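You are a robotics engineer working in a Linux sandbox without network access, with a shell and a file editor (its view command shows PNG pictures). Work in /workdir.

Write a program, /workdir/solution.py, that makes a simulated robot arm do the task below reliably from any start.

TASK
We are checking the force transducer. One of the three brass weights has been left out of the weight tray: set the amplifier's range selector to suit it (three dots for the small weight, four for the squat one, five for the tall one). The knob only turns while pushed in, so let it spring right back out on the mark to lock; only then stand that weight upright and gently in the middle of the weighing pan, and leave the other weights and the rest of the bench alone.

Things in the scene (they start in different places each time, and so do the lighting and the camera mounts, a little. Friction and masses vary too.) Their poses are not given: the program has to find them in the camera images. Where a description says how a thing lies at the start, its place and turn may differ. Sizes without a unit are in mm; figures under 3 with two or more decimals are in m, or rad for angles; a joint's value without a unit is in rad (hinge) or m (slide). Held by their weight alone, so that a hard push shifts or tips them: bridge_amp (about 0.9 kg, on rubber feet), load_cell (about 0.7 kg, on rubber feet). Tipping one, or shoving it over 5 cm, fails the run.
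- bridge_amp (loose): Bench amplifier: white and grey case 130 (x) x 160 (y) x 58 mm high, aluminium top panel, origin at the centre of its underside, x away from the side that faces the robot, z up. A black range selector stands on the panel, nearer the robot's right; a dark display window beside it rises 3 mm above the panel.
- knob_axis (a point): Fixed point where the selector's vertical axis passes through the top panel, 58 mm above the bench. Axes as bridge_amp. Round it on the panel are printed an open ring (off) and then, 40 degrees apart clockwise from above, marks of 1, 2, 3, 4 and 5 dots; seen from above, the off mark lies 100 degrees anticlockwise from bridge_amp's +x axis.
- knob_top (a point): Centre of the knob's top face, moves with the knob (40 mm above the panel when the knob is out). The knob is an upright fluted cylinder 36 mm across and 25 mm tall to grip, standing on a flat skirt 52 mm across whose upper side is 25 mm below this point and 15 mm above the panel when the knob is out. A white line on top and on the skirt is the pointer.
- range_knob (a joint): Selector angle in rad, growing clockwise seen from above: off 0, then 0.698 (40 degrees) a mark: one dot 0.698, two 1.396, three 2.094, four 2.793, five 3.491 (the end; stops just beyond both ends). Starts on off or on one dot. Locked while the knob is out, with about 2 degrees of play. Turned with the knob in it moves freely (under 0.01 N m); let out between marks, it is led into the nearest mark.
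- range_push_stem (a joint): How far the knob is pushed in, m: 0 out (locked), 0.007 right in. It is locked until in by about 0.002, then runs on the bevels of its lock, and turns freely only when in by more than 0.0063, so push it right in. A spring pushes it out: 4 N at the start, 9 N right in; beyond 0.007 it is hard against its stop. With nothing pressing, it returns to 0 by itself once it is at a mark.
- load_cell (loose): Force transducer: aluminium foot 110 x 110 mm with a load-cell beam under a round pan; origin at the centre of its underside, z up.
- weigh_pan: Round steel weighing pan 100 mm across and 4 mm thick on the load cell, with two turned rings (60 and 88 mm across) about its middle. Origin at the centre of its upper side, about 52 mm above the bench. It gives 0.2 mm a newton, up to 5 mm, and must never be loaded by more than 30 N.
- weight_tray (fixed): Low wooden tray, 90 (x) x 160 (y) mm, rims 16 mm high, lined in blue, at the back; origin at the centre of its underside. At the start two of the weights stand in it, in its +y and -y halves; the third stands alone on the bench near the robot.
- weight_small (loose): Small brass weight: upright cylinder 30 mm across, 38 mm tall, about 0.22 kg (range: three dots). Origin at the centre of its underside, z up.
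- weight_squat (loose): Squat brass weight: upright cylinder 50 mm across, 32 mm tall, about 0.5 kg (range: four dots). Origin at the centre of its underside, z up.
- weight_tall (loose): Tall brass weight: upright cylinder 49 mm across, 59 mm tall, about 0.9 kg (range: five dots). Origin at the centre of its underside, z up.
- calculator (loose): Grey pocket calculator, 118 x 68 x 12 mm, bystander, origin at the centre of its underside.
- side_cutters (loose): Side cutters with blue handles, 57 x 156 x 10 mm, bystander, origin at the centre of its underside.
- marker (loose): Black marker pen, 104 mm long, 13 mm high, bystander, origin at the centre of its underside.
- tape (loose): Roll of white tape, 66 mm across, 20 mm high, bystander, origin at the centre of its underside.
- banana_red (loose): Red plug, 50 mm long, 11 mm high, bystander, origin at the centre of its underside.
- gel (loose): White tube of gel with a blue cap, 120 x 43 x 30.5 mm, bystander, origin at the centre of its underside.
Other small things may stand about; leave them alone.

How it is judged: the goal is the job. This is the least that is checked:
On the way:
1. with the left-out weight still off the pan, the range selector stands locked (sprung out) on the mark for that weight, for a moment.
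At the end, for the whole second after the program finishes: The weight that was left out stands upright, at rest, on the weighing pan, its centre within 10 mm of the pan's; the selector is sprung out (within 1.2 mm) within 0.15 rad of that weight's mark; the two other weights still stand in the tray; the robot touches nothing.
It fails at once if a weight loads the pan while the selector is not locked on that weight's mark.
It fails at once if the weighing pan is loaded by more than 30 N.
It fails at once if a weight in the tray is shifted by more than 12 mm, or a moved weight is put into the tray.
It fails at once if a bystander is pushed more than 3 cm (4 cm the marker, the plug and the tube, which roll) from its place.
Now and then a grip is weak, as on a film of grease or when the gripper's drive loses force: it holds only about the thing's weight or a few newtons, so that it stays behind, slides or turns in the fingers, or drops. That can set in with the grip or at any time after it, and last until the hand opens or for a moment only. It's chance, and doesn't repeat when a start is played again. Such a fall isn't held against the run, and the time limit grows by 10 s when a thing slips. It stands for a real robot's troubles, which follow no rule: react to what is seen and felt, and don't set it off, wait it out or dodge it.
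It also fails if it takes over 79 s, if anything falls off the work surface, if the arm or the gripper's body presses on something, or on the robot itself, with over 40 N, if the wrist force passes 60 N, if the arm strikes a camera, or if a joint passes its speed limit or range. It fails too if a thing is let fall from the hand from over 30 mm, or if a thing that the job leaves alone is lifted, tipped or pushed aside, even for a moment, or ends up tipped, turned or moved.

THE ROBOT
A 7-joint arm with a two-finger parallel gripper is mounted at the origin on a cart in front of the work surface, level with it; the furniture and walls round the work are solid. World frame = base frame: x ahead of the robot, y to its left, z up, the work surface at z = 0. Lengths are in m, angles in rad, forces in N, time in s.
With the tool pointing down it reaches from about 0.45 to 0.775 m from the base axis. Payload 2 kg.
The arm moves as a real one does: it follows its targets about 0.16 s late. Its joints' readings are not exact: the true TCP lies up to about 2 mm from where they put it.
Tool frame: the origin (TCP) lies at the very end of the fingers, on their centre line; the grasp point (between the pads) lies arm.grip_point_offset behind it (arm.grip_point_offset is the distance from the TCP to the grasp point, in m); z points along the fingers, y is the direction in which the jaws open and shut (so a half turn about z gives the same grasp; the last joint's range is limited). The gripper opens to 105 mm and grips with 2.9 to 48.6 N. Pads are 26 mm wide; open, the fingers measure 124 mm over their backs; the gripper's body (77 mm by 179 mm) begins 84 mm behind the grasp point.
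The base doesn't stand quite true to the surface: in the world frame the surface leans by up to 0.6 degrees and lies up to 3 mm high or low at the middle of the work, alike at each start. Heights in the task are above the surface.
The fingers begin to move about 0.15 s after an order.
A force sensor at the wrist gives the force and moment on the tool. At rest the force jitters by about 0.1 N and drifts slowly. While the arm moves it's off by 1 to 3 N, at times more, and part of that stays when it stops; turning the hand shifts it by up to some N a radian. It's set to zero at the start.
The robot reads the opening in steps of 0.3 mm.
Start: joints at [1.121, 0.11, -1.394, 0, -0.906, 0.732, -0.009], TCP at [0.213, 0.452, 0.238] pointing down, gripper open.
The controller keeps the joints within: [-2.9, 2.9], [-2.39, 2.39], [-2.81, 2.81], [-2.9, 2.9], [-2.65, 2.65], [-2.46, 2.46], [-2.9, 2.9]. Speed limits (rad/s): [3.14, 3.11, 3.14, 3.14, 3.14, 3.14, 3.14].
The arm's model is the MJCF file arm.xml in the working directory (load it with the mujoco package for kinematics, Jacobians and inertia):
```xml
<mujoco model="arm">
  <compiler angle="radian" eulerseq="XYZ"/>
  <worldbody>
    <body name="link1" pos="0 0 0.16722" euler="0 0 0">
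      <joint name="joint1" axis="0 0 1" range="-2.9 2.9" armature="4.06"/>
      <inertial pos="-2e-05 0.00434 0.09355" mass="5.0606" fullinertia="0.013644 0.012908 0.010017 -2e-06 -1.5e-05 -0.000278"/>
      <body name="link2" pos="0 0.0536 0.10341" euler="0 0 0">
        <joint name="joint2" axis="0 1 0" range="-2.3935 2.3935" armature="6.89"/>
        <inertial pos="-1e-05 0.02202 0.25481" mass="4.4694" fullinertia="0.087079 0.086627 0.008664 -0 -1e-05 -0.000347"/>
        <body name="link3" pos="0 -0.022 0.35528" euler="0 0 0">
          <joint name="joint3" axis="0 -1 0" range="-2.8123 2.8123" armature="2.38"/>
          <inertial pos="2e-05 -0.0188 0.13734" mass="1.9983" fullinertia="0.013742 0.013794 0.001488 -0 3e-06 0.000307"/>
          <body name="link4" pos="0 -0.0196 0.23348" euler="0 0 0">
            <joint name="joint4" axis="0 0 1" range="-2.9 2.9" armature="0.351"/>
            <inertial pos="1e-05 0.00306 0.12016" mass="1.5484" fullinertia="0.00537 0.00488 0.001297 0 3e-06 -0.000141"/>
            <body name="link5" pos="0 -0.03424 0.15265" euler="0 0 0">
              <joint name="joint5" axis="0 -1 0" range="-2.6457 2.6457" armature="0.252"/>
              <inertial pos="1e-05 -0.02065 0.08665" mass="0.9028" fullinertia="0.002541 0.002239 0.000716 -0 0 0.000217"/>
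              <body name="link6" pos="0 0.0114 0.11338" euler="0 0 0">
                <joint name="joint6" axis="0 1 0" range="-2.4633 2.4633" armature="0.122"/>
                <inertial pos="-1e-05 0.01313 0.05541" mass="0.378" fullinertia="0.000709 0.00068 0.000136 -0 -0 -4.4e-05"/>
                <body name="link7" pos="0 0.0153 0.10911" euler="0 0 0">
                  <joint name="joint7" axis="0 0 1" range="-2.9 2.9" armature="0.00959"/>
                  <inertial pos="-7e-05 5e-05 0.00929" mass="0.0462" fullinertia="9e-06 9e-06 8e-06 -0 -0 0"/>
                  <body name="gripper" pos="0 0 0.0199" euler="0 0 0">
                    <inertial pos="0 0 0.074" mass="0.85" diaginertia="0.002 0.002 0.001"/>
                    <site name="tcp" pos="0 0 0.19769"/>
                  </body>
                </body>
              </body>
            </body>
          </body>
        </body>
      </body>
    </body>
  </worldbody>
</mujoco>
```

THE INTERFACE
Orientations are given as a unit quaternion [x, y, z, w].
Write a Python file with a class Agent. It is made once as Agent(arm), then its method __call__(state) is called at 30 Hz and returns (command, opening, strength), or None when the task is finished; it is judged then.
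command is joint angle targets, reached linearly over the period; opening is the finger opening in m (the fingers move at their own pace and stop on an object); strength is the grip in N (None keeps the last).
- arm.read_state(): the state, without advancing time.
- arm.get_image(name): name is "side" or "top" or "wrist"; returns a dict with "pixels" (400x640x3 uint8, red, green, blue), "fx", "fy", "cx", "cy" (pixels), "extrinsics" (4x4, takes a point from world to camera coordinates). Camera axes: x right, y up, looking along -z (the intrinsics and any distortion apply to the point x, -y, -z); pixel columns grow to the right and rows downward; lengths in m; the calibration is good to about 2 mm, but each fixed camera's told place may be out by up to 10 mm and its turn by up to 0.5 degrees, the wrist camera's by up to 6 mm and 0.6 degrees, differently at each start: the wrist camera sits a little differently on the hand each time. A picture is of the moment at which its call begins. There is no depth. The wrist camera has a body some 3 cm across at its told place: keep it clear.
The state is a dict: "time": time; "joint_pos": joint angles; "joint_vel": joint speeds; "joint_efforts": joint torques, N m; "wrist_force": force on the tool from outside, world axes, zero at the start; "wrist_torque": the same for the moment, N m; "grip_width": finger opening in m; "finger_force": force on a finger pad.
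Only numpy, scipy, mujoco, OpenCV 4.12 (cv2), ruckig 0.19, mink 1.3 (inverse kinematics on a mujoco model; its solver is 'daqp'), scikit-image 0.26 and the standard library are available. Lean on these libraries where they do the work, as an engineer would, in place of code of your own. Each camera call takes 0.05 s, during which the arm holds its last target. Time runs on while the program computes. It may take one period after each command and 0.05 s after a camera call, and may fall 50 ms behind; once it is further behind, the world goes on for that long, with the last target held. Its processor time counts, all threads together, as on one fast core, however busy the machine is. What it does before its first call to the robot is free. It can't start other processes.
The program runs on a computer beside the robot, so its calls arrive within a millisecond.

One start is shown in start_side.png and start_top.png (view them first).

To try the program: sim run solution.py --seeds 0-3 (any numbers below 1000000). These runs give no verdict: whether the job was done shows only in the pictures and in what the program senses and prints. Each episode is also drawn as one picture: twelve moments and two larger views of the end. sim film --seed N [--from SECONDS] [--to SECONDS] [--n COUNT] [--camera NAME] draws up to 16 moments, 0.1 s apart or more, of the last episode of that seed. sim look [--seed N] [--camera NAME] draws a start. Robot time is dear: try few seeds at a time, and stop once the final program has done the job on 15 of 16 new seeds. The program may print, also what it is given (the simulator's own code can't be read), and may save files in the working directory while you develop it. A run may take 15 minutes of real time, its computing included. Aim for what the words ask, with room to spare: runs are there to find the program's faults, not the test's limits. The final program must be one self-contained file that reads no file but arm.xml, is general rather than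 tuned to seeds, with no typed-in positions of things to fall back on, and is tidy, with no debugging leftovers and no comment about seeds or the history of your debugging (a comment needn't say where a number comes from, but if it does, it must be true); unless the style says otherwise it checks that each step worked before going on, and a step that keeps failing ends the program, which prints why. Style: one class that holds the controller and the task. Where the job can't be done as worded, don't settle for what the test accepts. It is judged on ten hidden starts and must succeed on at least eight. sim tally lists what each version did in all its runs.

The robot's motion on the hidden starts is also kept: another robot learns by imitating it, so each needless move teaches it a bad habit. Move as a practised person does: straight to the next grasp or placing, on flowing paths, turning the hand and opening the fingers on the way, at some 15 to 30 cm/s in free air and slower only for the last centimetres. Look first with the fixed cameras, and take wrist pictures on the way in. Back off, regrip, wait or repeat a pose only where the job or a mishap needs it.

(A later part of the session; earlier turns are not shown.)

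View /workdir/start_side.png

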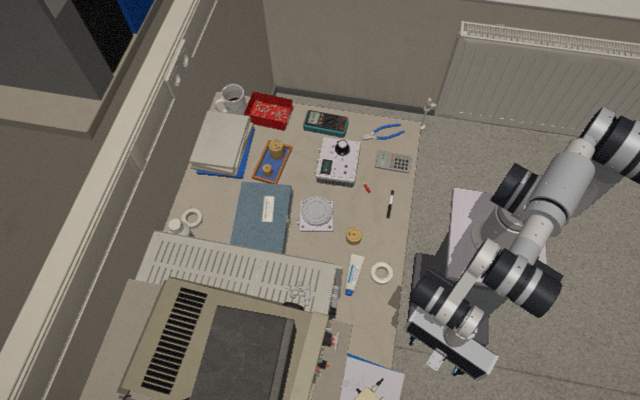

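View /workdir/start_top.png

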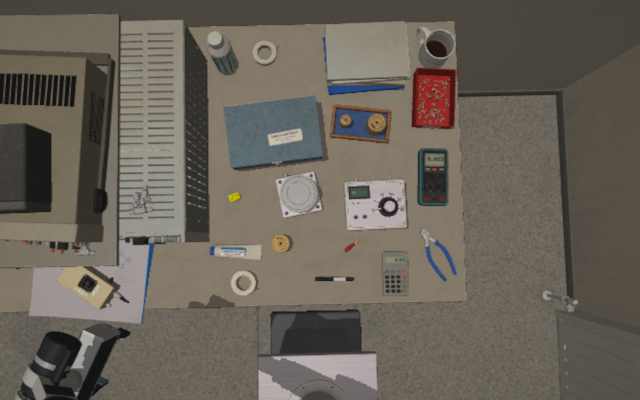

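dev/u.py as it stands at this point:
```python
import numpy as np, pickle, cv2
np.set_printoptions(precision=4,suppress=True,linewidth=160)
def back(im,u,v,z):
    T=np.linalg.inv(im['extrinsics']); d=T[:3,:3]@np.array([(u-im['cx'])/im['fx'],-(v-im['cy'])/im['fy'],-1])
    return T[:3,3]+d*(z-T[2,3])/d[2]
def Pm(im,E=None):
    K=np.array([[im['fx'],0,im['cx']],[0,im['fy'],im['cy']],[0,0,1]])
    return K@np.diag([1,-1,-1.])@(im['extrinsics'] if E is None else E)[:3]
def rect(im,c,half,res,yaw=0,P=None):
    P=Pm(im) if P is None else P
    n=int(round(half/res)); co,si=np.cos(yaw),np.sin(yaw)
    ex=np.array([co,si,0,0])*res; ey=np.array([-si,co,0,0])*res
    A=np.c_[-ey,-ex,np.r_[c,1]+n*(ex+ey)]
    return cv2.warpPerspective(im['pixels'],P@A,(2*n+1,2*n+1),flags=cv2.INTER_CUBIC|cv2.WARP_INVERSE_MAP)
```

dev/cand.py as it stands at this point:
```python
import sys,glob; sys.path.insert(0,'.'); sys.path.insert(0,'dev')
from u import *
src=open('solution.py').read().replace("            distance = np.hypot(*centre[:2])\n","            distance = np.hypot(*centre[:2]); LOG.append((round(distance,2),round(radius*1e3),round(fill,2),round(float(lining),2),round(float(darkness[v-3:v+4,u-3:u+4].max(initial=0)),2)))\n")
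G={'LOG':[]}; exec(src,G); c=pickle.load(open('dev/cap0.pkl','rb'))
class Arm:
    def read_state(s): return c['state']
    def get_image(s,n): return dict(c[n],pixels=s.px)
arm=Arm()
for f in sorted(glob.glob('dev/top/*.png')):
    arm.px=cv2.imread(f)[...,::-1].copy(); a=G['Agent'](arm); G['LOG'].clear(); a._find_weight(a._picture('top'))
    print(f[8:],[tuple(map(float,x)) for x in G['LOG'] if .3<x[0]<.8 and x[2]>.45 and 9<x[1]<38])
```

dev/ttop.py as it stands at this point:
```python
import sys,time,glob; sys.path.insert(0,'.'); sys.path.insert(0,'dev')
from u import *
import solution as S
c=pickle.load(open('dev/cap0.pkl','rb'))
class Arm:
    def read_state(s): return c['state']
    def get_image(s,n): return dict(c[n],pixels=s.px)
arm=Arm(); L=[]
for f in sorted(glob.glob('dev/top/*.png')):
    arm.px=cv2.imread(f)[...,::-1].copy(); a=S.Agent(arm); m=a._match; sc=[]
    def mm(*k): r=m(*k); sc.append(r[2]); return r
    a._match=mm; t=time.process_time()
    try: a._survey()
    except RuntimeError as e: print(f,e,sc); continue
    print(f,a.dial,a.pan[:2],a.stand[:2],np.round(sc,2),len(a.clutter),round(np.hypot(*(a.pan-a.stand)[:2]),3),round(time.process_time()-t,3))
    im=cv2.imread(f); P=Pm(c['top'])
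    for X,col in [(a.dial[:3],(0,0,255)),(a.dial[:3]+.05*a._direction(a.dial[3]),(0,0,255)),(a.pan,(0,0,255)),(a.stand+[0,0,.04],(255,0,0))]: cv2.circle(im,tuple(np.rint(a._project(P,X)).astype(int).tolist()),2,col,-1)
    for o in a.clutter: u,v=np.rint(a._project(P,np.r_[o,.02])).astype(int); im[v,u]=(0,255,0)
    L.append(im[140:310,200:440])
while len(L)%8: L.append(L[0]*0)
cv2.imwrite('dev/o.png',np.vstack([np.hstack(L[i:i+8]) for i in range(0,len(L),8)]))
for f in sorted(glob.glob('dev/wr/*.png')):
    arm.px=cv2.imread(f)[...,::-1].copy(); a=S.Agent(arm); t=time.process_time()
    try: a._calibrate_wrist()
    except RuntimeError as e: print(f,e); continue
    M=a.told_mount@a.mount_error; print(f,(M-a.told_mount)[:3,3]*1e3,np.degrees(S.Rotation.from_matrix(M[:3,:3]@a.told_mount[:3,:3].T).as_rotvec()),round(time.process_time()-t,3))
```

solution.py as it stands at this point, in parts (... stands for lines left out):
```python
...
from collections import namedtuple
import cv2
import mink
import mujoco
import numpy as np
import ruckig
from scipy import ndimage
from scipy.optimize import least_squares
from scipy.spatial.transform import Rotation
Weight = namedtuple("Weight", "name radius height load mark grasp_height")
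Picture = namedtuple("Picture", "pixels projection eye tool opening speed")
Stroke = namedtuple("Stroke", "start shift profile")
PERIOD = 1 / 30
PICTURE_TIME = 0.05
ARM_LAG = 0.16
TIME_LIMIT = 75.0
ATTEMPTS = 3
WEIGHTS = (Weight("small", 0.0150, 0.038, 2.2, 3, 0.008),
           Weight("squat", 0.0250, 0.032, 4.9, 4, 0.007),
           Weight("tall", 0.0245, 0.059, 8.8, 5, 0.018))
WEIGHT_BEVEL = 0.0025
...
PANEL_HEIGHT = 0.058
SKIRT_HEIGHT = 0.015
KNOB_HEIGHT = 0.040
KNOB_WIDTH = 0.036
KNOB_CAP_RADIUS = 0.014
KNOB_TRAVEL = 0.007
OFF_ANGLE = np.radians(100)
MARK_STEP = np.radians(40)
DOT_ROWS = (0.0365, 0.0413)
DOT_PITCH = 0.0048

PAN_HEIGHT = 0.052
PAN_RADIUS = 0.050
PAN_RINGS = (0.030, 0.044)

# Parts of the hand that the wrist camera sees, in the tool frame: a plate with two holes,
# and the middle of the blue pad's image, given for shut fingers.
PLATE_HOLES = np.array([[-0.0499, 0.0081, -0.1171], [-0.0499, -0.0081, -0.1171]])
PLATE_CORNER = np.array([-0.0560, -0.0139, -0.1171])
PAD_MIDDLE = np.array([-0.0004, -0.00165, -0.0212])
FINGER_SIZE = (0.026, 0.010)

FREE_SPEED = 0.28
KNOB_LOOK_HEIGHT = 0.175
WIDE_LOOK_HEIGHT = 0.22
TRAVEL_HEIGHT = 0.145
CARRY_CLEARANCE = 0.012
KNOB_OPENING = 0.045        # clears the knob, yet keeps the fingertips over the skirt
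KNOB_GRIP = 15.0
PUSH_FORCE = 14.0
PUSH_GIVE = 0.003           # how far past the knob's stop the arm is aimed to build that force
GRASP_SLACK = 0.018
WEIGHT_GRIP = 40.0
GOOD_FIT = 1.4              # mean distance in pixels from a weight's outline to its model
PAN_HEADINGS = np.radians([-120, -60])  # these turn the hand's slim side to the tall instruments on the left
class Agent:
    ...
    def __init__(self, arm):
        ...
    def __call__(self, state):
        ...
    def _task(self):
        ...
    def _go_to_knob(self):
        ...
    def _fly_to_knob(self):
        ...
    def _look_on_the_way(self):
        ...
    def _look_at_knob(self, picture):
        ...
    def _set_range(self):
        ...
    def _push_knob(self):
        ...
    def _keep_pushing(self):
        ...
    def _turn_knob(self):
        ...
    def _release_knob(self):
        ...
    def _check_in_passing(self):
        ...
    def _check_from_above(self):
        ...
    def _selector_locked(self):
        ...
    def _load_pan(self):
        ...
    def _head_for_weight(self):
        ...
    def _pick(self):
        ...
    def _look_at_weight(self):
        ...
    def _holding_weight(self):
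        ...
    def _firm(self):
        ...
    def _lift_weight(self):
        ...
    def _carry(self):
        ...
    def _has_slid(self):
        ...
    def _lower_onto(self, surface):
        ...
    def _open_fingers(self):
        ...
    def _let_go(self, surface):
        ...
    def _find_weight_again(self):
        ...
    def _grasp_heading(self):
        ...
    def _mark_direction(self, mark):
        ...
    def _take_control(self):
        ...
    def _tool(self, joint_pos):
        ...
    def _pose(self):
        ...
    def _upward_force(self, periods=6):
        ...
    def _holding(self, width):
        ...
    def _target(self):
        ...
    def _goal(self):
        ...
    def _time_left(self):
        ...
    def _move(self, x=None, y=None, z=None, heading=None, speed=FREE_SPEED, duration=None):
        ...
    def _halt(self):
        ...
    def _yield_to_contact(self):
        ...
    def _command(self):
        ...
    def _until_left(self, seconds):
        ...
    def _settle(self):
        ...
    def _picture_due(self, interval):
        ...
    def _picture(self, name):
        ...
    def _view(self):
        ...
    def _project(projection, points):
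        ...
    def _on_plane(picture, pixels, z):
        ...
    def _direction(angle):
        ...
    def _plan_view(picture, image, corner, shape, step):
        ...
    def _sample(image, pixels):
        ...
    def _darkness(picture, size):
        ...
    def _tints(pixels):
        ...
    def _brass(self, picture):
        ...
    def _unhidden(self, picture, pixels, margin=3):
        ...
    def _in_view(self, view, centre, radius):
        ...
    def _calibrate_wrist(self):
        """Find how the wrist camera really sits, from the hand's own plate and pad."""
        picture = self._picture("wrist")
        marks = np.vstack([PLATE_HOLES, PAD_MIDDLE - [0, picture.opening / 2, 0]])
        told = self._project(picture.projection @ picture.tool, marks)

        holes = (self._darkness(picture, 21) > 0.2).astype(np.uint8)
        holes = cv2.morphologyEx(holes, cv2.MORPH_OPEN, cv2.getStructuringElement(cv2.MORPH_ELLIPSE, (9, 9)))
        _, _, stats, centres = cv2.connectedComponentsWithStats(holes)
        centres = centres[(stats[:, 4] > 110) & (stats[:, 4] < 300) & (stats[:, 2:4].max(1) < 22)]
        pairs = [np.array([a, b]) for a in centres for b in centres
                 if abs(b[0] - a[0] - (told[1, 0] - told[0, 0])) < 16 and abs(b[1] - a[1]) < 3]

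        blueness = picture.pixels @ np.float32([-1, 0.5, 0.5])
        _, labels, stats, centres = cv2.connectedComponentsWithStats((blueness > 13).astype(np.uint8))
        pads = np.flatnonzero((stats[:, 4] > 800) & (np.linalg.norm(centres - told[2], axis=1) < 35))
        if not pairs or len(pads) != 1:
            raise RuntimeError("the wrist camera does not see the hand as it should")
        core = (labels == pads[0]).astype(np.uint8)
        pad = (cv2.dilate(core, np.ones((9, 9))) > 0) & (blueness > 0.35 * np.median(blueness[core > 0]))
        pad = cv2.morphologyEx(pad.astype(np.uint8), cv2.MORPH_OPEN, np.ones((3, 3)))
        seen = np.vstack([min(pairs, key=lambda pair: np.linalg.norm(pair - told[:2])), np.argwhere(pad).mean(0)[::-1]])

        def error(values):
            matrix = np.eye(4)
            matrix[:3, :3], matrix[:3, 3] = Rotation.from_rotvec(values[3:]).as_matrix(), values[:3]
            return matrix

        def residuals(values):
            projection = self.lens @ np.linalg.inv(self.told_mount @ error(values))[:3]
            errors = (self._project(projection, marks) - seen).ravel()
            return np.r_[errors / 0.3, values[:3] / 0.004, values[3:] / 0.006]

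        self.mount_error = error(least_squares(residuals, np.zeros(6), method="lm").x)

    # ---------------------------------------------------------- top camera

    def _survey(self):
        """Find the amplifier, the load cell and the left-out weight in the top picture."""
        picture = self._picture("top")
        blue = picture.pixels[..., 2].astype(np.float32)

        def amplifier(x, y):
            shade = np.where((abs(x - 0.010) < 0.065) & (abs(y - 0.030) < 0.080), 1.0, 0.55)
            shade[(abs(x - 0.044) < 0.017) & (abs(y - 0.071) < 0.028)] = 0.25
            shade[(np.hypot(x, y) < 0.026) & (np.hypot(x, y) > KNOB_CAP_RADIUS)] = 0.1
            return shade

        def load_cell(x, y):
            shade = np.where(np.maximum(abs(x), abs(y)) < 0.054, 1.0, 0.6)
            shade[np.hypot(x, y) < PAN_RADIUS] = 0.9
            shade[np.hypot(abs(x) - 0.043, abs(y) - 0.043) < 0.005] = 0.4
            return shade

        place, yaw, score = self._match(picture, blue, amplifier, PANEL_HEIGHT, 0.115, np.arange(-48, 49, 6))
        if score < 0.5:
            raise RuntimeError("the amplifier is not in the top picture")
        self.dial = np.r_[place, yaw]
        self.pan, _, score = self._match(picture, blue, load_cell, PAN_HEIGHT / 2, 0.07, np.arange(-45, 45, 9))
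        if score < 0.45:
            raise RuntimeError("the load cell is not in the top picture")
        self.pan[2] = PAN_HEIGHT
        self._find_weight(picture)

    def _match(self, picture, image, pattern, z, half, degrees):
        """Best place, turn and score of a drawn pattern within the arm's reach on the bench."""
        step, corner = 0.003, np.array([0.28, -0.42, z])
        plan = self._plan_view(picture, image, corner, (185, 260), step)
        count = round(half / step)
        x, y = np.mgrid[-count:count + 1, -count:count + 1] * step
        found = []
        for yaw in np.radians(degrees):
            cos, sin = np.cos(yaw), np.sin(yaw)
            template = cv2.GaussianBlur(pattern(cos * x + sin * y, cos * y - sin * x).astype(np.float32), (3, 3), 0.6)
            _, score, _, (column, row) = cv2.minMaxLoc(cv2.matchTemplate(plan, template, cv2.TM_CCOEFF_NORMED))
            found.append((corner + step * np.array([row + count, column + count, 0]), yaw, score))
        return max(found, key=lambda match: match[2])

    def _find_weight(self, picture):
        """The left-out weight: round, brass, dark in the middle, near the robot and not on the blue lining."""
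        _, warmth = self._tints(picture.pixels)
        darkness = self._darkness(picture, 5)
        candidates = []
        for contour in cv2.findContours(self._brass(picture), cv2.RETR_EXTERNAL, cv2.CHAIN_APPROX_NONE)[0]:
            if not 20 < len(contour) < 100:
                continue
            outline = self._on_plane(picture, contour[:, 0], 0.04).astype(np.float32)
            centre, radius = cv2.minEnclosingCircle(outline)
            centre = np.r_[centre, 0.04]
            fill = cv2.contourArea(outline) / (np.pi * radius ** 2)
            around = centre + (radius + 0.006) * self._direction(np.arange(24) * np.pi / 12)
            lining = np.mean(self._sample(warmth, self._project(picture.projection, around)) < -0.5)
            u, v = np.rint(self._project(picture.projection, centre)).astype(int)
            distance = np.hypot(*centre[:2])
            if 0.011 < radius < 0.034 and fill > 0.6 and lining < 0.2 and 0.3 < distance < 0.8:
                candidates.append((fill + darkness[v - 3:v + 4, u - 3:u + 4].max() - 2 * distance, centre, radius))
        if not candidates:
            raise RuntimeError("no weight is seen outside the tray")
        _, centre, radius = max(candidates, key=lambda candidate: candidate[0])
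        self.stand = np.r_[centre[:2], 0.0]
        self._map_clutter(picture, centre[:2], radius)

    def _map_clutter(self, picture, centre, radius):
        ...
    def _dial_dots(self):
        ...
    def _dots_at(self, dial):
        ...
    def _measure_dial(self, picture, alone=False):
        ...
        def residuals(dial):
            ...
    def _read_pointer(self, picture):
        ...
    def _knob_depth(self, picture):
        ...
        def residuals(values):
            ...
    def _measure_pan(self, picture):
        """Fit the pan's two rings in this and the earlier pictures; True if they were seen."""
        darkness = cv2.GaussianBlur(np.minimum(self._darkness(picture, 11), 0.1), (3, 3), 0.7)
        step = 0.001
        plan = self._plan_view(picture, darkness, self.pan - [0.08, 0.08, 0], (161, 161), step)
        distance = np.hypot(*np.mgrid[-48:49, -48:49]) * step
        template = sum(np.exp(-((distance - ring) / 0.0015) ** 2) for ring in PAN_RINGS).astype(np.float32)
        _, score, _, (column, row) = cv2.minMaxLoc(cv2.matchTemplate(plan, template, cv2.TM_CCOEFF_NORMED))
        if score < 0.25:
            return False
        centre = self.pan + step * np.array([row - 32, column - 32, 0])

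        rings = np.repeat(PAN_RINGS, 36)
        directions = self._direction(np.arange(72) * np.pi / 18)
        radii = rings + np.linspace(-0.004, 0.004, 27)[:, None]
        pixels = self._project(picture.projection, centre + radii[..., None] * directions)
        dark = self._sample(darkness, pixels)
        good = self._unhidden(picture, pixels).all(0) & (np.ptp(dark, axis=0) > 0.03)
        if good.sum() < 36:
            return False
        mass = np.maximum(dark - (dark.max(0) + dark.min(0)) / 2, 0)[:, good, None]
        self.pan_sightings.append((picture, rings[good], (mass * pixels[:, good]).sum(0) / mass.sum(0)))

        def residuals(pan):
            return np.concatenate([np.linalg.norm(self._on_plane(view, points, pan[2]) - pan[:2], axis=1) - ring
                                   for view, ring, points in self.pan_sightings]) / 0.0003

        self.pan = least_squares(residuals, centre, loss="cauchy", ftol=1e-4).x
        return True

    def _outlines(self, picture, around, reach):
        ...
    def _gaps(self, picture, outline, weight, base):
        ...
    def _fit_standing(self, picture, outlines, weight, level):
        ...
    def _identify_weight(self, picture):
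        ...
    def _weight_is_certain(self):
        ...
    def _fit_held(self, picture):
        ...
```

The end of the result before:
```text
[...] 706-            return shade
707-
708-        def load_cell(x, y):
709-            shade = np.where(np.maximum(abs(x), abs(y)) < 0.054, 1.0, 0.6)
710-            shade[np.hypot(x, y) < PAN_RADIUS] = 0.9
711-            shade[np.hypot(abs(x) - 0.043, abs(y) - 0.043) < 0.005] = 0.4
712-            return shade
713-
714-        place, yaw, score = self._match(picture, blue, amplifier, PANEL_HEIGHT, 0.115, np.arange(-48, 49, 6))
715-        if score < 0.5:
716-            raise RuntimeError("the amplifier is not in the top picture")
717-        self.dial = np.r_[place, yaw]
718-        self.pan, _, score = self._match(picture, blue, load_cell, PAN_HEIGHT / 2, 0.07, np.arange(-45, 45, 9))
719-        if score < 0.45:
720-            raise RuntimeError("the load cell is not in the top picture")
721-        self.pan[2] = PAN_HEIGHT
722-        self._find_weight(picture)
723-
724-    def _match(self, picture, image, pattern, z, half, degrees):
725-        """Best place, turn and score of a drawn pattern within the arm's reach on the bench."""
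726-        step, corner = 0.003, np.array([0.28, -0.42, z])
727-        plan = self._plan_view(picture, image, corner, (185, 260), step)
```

```bash
cd /workdir; python - <<'E'
s=open('solution.py').read()
a=s.index("    def _survey(self):"); b=s.index("    def _find_weight(self")
s=s[:a]+'''    def _survey(self):
        """Find the amplifier, the load cell and the left-out weight in the top picture."""
        picture = self._picture("top")
        grey = cv2.cvtColor(picture.pixels, cv2.COLOR_RGB2GRAY)
        brightness = np.log(grey.astype(np.float32) + 10)
        _, warmth = self._tints(cv2.blur(picture.pixels, (3, 3)))
        metal = np.exp(-((warmth - METAL_WARMTH) / 0.14) ** 2)     # unlike brightness, the same in shadow

        def amplifier(x, y):
            shade = np.where((abs(x - 0.010) < 0.065) & (abs(y - 0.030) < 0.080), 1.0, 0.7)
            shade[(abs(x - 0.044) < 0.017) & (abs(y - 0.071) < 0.028)] = 0.25
            shade[(np.hypot(x, y) < 0.026) & (np.hypot(x, y) > KNOB_CAP_RADIUS)] = 0.0
            return shade

        def load_cell(x, y):
            return np.maximum(abs(x), abs(y)) < 0.055

        place, yaw, score = self._match(picture, brightness, amplifier, PANEL_HEIGHT, 0.115, np.arange(-48, 49, 6))
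        if score < 0.5:
            raise RuntimeError("the amplifier is not in the top picture")
        self.dial = np.r_[place, yaw]
        self.pan, _, score = self._match(picture, metal, load_cell, PAN_HEIGHT / 2, 0.075, np.arange(-45, 45, 9))
        if score < 0.5:
            raise RuntimeError("the load cell is not in the top picture")
        self.pan[2] = PAN_HEIGHT
        self._find_weight(picture)

'''+s[s.index("    def _match(self"):]
s=s.replace("PAN_RINGS = (0.030, 0.044)\n","PAN_RINGS = (0.030, 0.044)\nMETAL_WARMTH = -0.22        # log of red over blue for bare steel and aluminium, relative to the bench\n")
open('solution.py','w').write(s)
E
cat > dev/marg.py <<'E'
import sys,glob; sys.path.insert(0,'.'); sys.path.insert(0,'dev')
from u import *
np.set_printoptions(precision=2)
src=open('solution.py').read().replace("            _, score, _, (column, row) = cv2.minMaxLoc(cv2.matchTemplate(plan, template, cv2.TM_CCOEFF_NORMED))\n            found","            M=cv2.matchTemplate(plan, template, cv2.TM_CCOEFF_NORMED); MAPS.setdefault(half,[]).append(M); _, score, _, (column, row) = cv2.minMaxLoc(M)\n            found")
G={'MAPS':{}}; exec(src,G); c=pickle.load(open('dev/cap0.pkl','rb'))
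class Arm:
    def read_state(s): return c['state']
    def get_image(s,n): return dict(c[n],pixels=s.px)
arm=Arm(); R=[];I=[];N=[]
for f in sorted(glob.glob('dev/top/*.png')):
    arm.px=cv2.imread(f)[...,::-1].copy(); a=G['Agent'](arm); G['MAPS'].clear()
    try: a._survey()
    except RuntimeError as e: print(f,e); continue
    o=[]
    for k,M in G['MAPS'].items():
        M=np.max(M,0); i,j=np.unravel_index(M.argmax(),M.shape); b=M.max(); M[max(i-18,0):i+19,max(j-18,0):j+19]=0; o+=[b,b-M.max()]
    P=Pm(c['top']); u,v=np.int32(a._project(P,a.pan)); w=np.median(a._tints(arm.px)[1][v-10:v+10,u-10:u+10])
    R.append(o+[w,*a.dial[[0,1,3]],*a.pan[:2],*a.stand[:2]]); N.append(f[8:-4]); im=cv2.imread(f)
    for X in (a.dial[:3],a.dial[:3]+.05*a._direction(a.dial[3]),a.pan,a.stand+[0,0,.04]): cv2.circle(im,tuple(np.rint(a._project(P,X)).astype(int).tolist()),2,(0,0,255),-1)
    I.append(cv2.putText(im[110:310,200:440].copy(),N[-1],(3,15),0,.5,(0,255,0)))
R=np.array(R); print(len(R)); print('min',R.min(0)); print('p5 ',np.percentile(R,5,0)); print('med',np.median(R,0)); print('max',R.max(0))
L=[I[i] for k in (1,3,2) for i in np.argsort(R[:,k])[:8]]+[I[N.index('106')]]*8
cv2.imwrite('dev/o.png',np.vstack([np.hstack(L[i:i+8]) for i in range(0,len(L),8)]))
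E
python dev/marg.py
```

View /workdir/dev/o.png

```text
169
min [ 0.56  0.2   0.72  0.03 -0.32  0.5  -0.25 -0.31  0.51  0.02  0.42 -0.02]
p5  [ 0.61  0.26  0.88  0.2  -0.22  0.52 -0.22 -0.31  0.55  0.05  0.42  0.01]
med [ 0.71  0.38  0.96  0.28 -0.18  0.57 -0.19  0.    0.58  0.11  0.45  0.07]
max [ 0.89  0.57  0.99  0.37 -0.12  0.66 -0.1   0.42  0.63  0.2   0.52  0.18]
```

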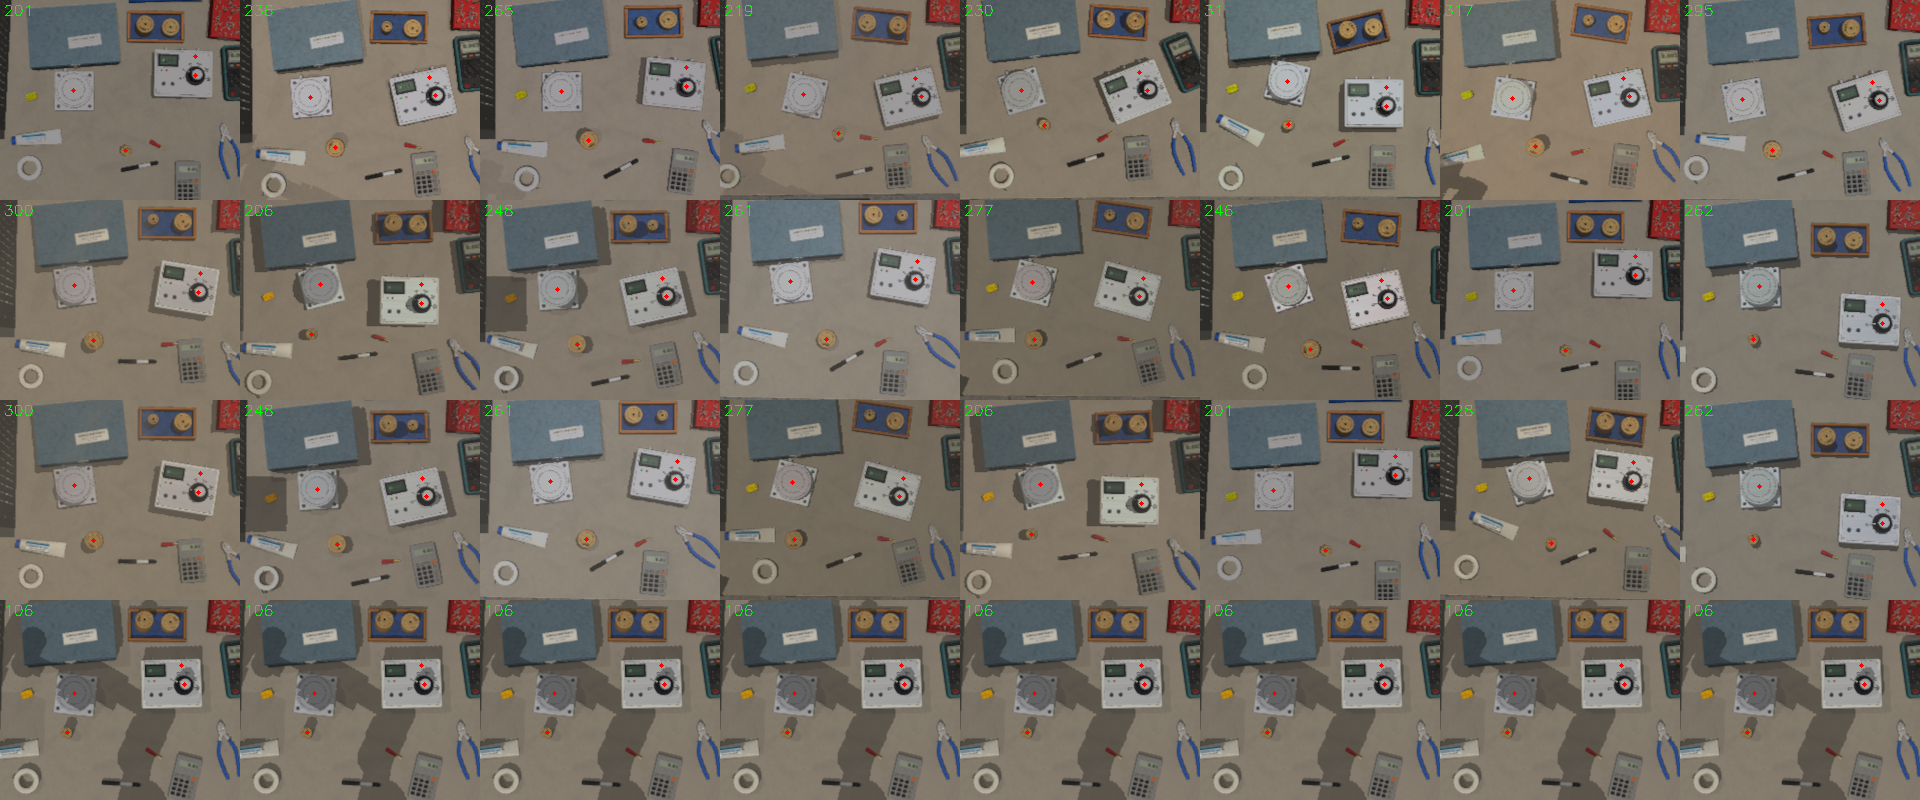

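```bash
cd /workdir; python - <<'E'
s=open('solution.py').read()
a=s.index("        grey = cv2.cvtColor(picture.pixels, cv2.COLOR_RGB2GRAY)\n        brightness"); b=s.index("    def _match(self")
s=s[:a]+'''        blue = picture.pixels[..., 2].astype(np.float32)
        _, warmth = self._tints(cv2.blur(picture.pixels, (3, 3)))
        metal = np.exp(-((warmth - METAL_WARMTH) / 0.12) ** 2)     # unlike brightness, the same in shadow
        cues = np.dstack([blue / np.median(blue[::4, ::4]), 0.7 * metal])

        def amplifier(x, y):
            case = (abs(x - 0.010) < 0.065) & (abs(y - 0.030) < 0.080)
            display = (abs(x - 0.044) < 0.017) & (abs(y - 0.071) < 0.028)
            knob = (np.hypot(x, y) < 0.026) & (np.hypot(x, y) > KNOB_CAP_RADIUS)
            return np.dstack([np.select([knob, display, case], [0.2, 0.5, 1.8], 1.0), 0.6 * (case & ~display)])

        def load_cell(x, y):
            foot = np.maximum(abs(x), abs(y)) < 0.055
            screws = np.hypot(abs(x) - 0.043, abs(y) - 0.043) < 0.005
            return np.dstack([np.select([screws, foot], [0.7, 1.5], 1.0), 0.7 * foot])

        place, yaw, score = self._match(picture, cues, amplifier, PANEL_HEIGHT, 0.115, np.arange(-48, 49, 6))
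        if score < 0.5:
            raise RuntimeError("the amplifier is not in the top picture")
        self.dial = np.r_[place, yaw]
        self.pan, _, score = self._match(picture, cues, load_cell, PAN_HEIGHT / 2, 0.075, np.arange(-45, 45, 15))
        if score < 0.5:
            raise RuntimeError("the load cell is not in the top picture")
        self.pan[2] = PAN_HEIGHT
        self._find_weight(picture)

'''+s[b:]
s=s.replace("METAL_WARMTH = -0.22","METAL_WARMTH = -0.20")
open('solution.py','w').write(s)
E
time python dev/marg.py
```

View /workdir/dev/o.png

```text
169
min [ 0.73  0.29  0.73  0.32 -0.32  0.5  -0.24 -0.31  0.51  0.02  0.42 -0.02]
p5  [ 0.78  0.32  0.79  0.38 -0.22  0.52 -0.22 -0.31  0.54  0.05  0.42  0.01]
med [ 0.83  0.38  0.88  0.46 -0.18  0.57 -0.19  0.    0.58  0.11  0.45  0.07]
max [ 0.9   0.51  0.95  0.55 -0.12  0.66 -0.1   0.42  0.63  0.2   0.52  0.18]

real	2m20.847s
user	2m14.696s
sys	0m4.252s
```

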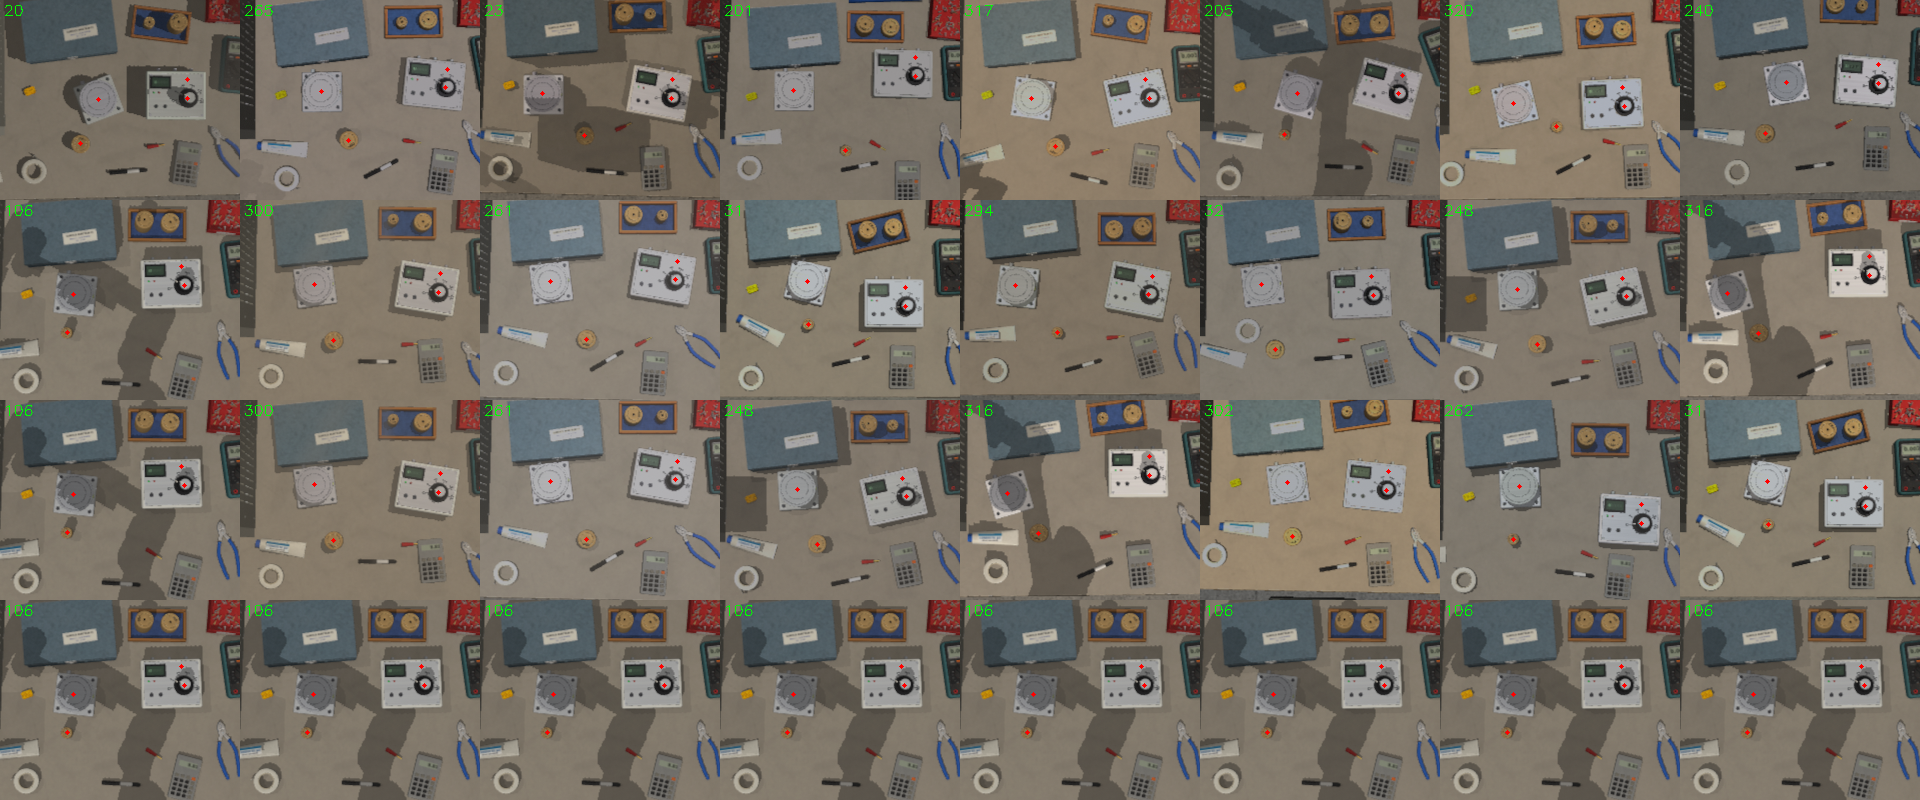

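```bash
cd /workdir; for s in $(seq 200 289); do f=$(sim look --seed $s --camera wrist | sed 's/picture: //'); mv $f dev/wr/$s.png; done; cat > dev/tcal.py <<'E'
import sys,time,glob; sys.path.insert(0,'.'); sys.path.insert(0,'dev')
from u import *
import solution as S
c=pickle.load(open('dev/cap0.pkl','rb'))
class Arm:
    def read_state(s): return c['state']
    def get_image(s,n): return dict(c[n],pixels=s.px)
arm=Arm(); a=S.Agent(arm); arm.px=c['top']['pixels']
for i in range(4): t=time.process_time(); a._survey(); print(time.process_time()-t)
R=[]
for f in sorted(glob.glob('dev/wr/*.png')):
    arm.px=cv2.imread(f)[...,::-1].copy(); a.mount_error=np.eye(4)
    try: a._calibrate_wrist()
    except RuntimeError as e: print(f,e); continue
    M=a.told_mount@a.mount_error; r=np.r_[(M-a.told_mount)[:3,3]*1e3,np.degrees(S.Rotation.from_matrix(M[:3,:3]@a.told_mount[:3,:3].T).as_rotvec())]; R.append(r)
    if np.linalg.norm(r[3:])>.65 or np.linalg.norm(r[:3])>7.5: print(f,r)
print(len(R),np.mean(R,0),np.std(R,0))
E
python dev/tcal.py
```

```text
0.784105367
0.7530352840000001
0.6939619780000004
0.7440417880000005
dev/wr/15.png [ 2.9138 -4.6715  2.0744  0.16   -0.6274 -0.0867]
dev/wr/231.png [ 3.8124 -0.339   2.1597  0.0345 -0.6492 -0.1456]
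dev/wr/239.png [-2.6183 -0.9818  2.0431  0.1113 -0.0113  0.6605]
dev/wr/250.png [ 1.4551 -0.1322  1.3305 -0.1343  0.0667  0.6957]
dev/wr/263.png the wrist camera does not see the hand as it should
129 [ 0.4311  0.1979 -1.17    0.0086 -0.0337  0.0309] [2.7985 2.3847 2.4521 0.2277 0.2342 0.2042]
```

```bash
cd /workdir; python - <<'E'
import sys,cProfile,pstats; sys.path.insert(0,'.'); sys.path.insert(0,'dev')
from u import *
import solution as S
c=pickle.load(open('dev/cap0.pkl','rb'))
class Arm:
    def read_state(s): return c['state']
    def get_image(s,n): return c[n]
a=S.Agent(Arm()); cProfile.runctx('a._survey()',globals(),locals(),'/tmp/p'); pstats.Stats('/tmp/p').sort_stats('tottime').print_stats(4)
L=[]
for s in (263,239,250):
    px=cv2.imread(f'dev/wr/{s}.png'); p=S.Picture(px[...,::-1].copy(),*[0]*5); d=a._darkness(p,21)
    h=cv2.morphologyEx((d>.2).astype(np.uint8),cv2.MORPH_OPEN,cv2.getStructuringElement(2,(9,9)))
    L.append(np.vstack([px[190:,40:460],cv2.cvtColor(np.uint8(d.clip(0,1)*155+h*100),8)[190:,40:460]]))
cv2.imwrite('dev/o.png',cv2.resize(np.hstack(L),None,fx=1.5,fy=1.5))
E
```

View /workdir/dev/o.png

```text
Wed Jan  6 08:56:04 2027    /tmp/p

         3110 function calls in 0.837 seconds

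   Ordered by: internal time
   List reduced from 169 to 4 due to restriction <4>

   ncalls  tottime  percall  cumtime  percall filename:lineno(function)
       23    0.726    0.032    0.726    0.032 {matchTemplate}
        4    0.019    0.005    0.019    0.005 {split}
        4    0.011    0.003    0.011    0.003 {LUT}
       17    0.009    0.001    0.015    0.001 /workdir/solution.py:706(amplifier)
```

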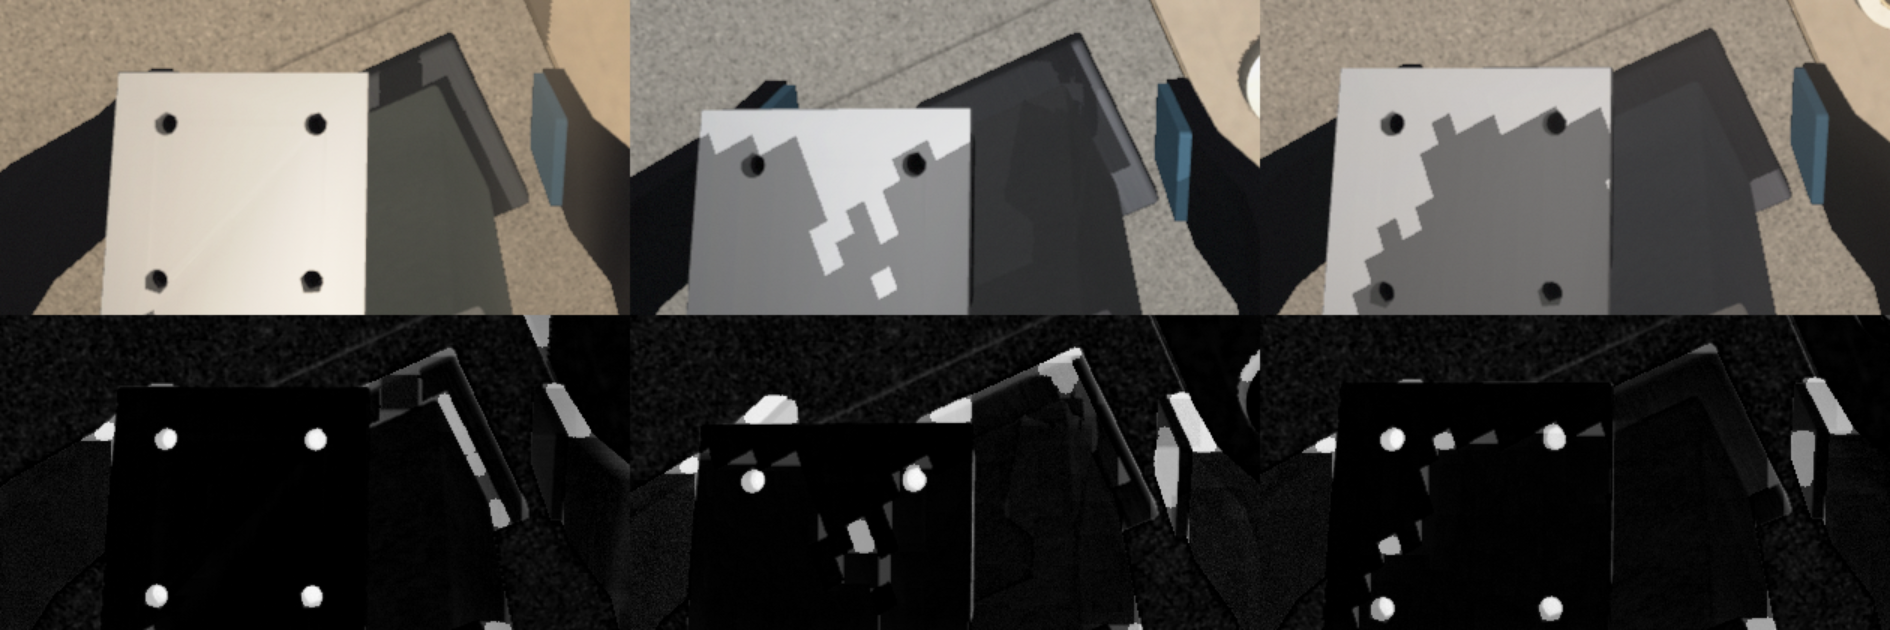

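```bash
cd /workdir; python - <<'E'
s=open('solution.py').read()
def R(a,b):
    global s
    assert a in s,a
    s=s.replace(a,b)
R("cues = np.dstack([blue / np.median(blue[::4, ::4]), 0.7 * metal])","cues = blue / np.median(blue[::4, ::4]) + metal")
R("np.dstack([np.select([knob, display, case], [0.2, 0.5, 1.8], 1.0), 0.6 * (case & ~display)])","np.select([knob, display, case], [0.9, 0.9, 2.7], 1.0)")
R("np.dstack([np.select([screws, foot], [0.7, 1.5], 1.0), 0.7 * foot])","np.select([screws, foot], [1.6, 2.5], 1.0)")
a=s.index("        blueness = picture.pixels @"); b=s.index("        seen = np.vstack([min(pairs")
s=s[:a]+'''        left, top = np.rint(told[2] - (40, 75)).astype(int)
        blueness = cv2.blur(picture.pixels[top:top + 150, left:left + 80] @ np.float32([-1, 0.5, 0.5]), (3, 3))
        pad = blueness > 0.35 * np.percentile(blueness, 93)
        _, _, stats, centres = cv2.connectedComponentsWithStats(pad.astype(np.uint8))
        pads = centres[(stats[:, 4] > 1000) & (stats[:, 4] < 2400)] + (left, top)
        if not pairs or len(pads) != 1:
            raise RuntimeError("the wrist camera does not see the hand as it should")
'''+s[b:]
R("np.argwhere(pad).mean(0)[::-1]])","pads])")
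open('solution.py','w').write(s)
E
git show 2>/dev/null; cat >> dev/tcal.py <<'E'
for s in (0,1,16,263):
    arm.px=cv2.imread(f'dev/wr/{s}.png')[...,::-1].copy(); a.mount_error=np.eye(4); a._calibrate_wrist(); M=a.told_mount@a.mount_error
    print(s,np.r_[(M-a.told_mount)[:3,3]*1e3,np.degrees(S.Rotation.from_matrix(M[:3,:3]@a.told_mount[:3,:3].T).as_rotvec())])
E
python dev/tcal.py; python dev/marg.py
```

```text
0.14244969200000002
0.11508723599999993
0.11742795400000006
0.11504137099999978
dev/wr/15.png [ 3.0876 -4.7109  2.0501  0.1091 -0.7894 -0.0889]
dev/wr/212.png [-3.7134 -3.5706 -0.3746 -0.1889 -0.6062  0.2034]
dev/wr/231.png [ 3.9022 -0.3844  2.1671 -0.0137 -0.7251 -0.1356]
dev/wr/239.png [-2.5297 -1.0323  2.0476  0.061  -0.0804  0.6756]
dev/wr/250.png [ 1.5749 -0.1731  1.3157 -0.1795 -0.0399  0.6993]
dev/wr/273.png [-1.8813 -3.1259  0.7584 -0.3436 -0.4905  0.2619]
130 [ 0.4843  0.1626 -1.1745 -0.0356 -0.0812  0.0422] [2.7886 2.3778 2.4498 0.2285 0.2425 0.2035]
0 [-2.378   2.9289  0.5842  0.3667 -0.0143  0.101 ]
1 [-1.024  -3.8168 -0.3195  0.0324 -0.3447  0.1335]
16 [-1.9436 -1.1332  1.8673 -0.2231 -0.2921 -0.1024]
263 [-0.7644  1.378  -3.4395 -0.2953 -0.2773 -0.0628]
169
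min [ 0.86  0.3   0.85  0.25 -0.32  0.5  -0.24 -0.31  0.51  0.02  0.42 -0.02]
p5  [ 0.88  0.33  0.89  0.33 -0.22  0.52 -0.22 -0.31  0.54  0.04  0.42  0.01]
med [ 0.91  0.37  0.93  0.39 -0.18  0.57 -0.19  0.    0.58  0.11  0.45  0.07]
max [ 0.95  0.45  0.98  0.47 -0.12  0.66 -0.1   0.42  0.63  0.2   0.52  0.18]
```

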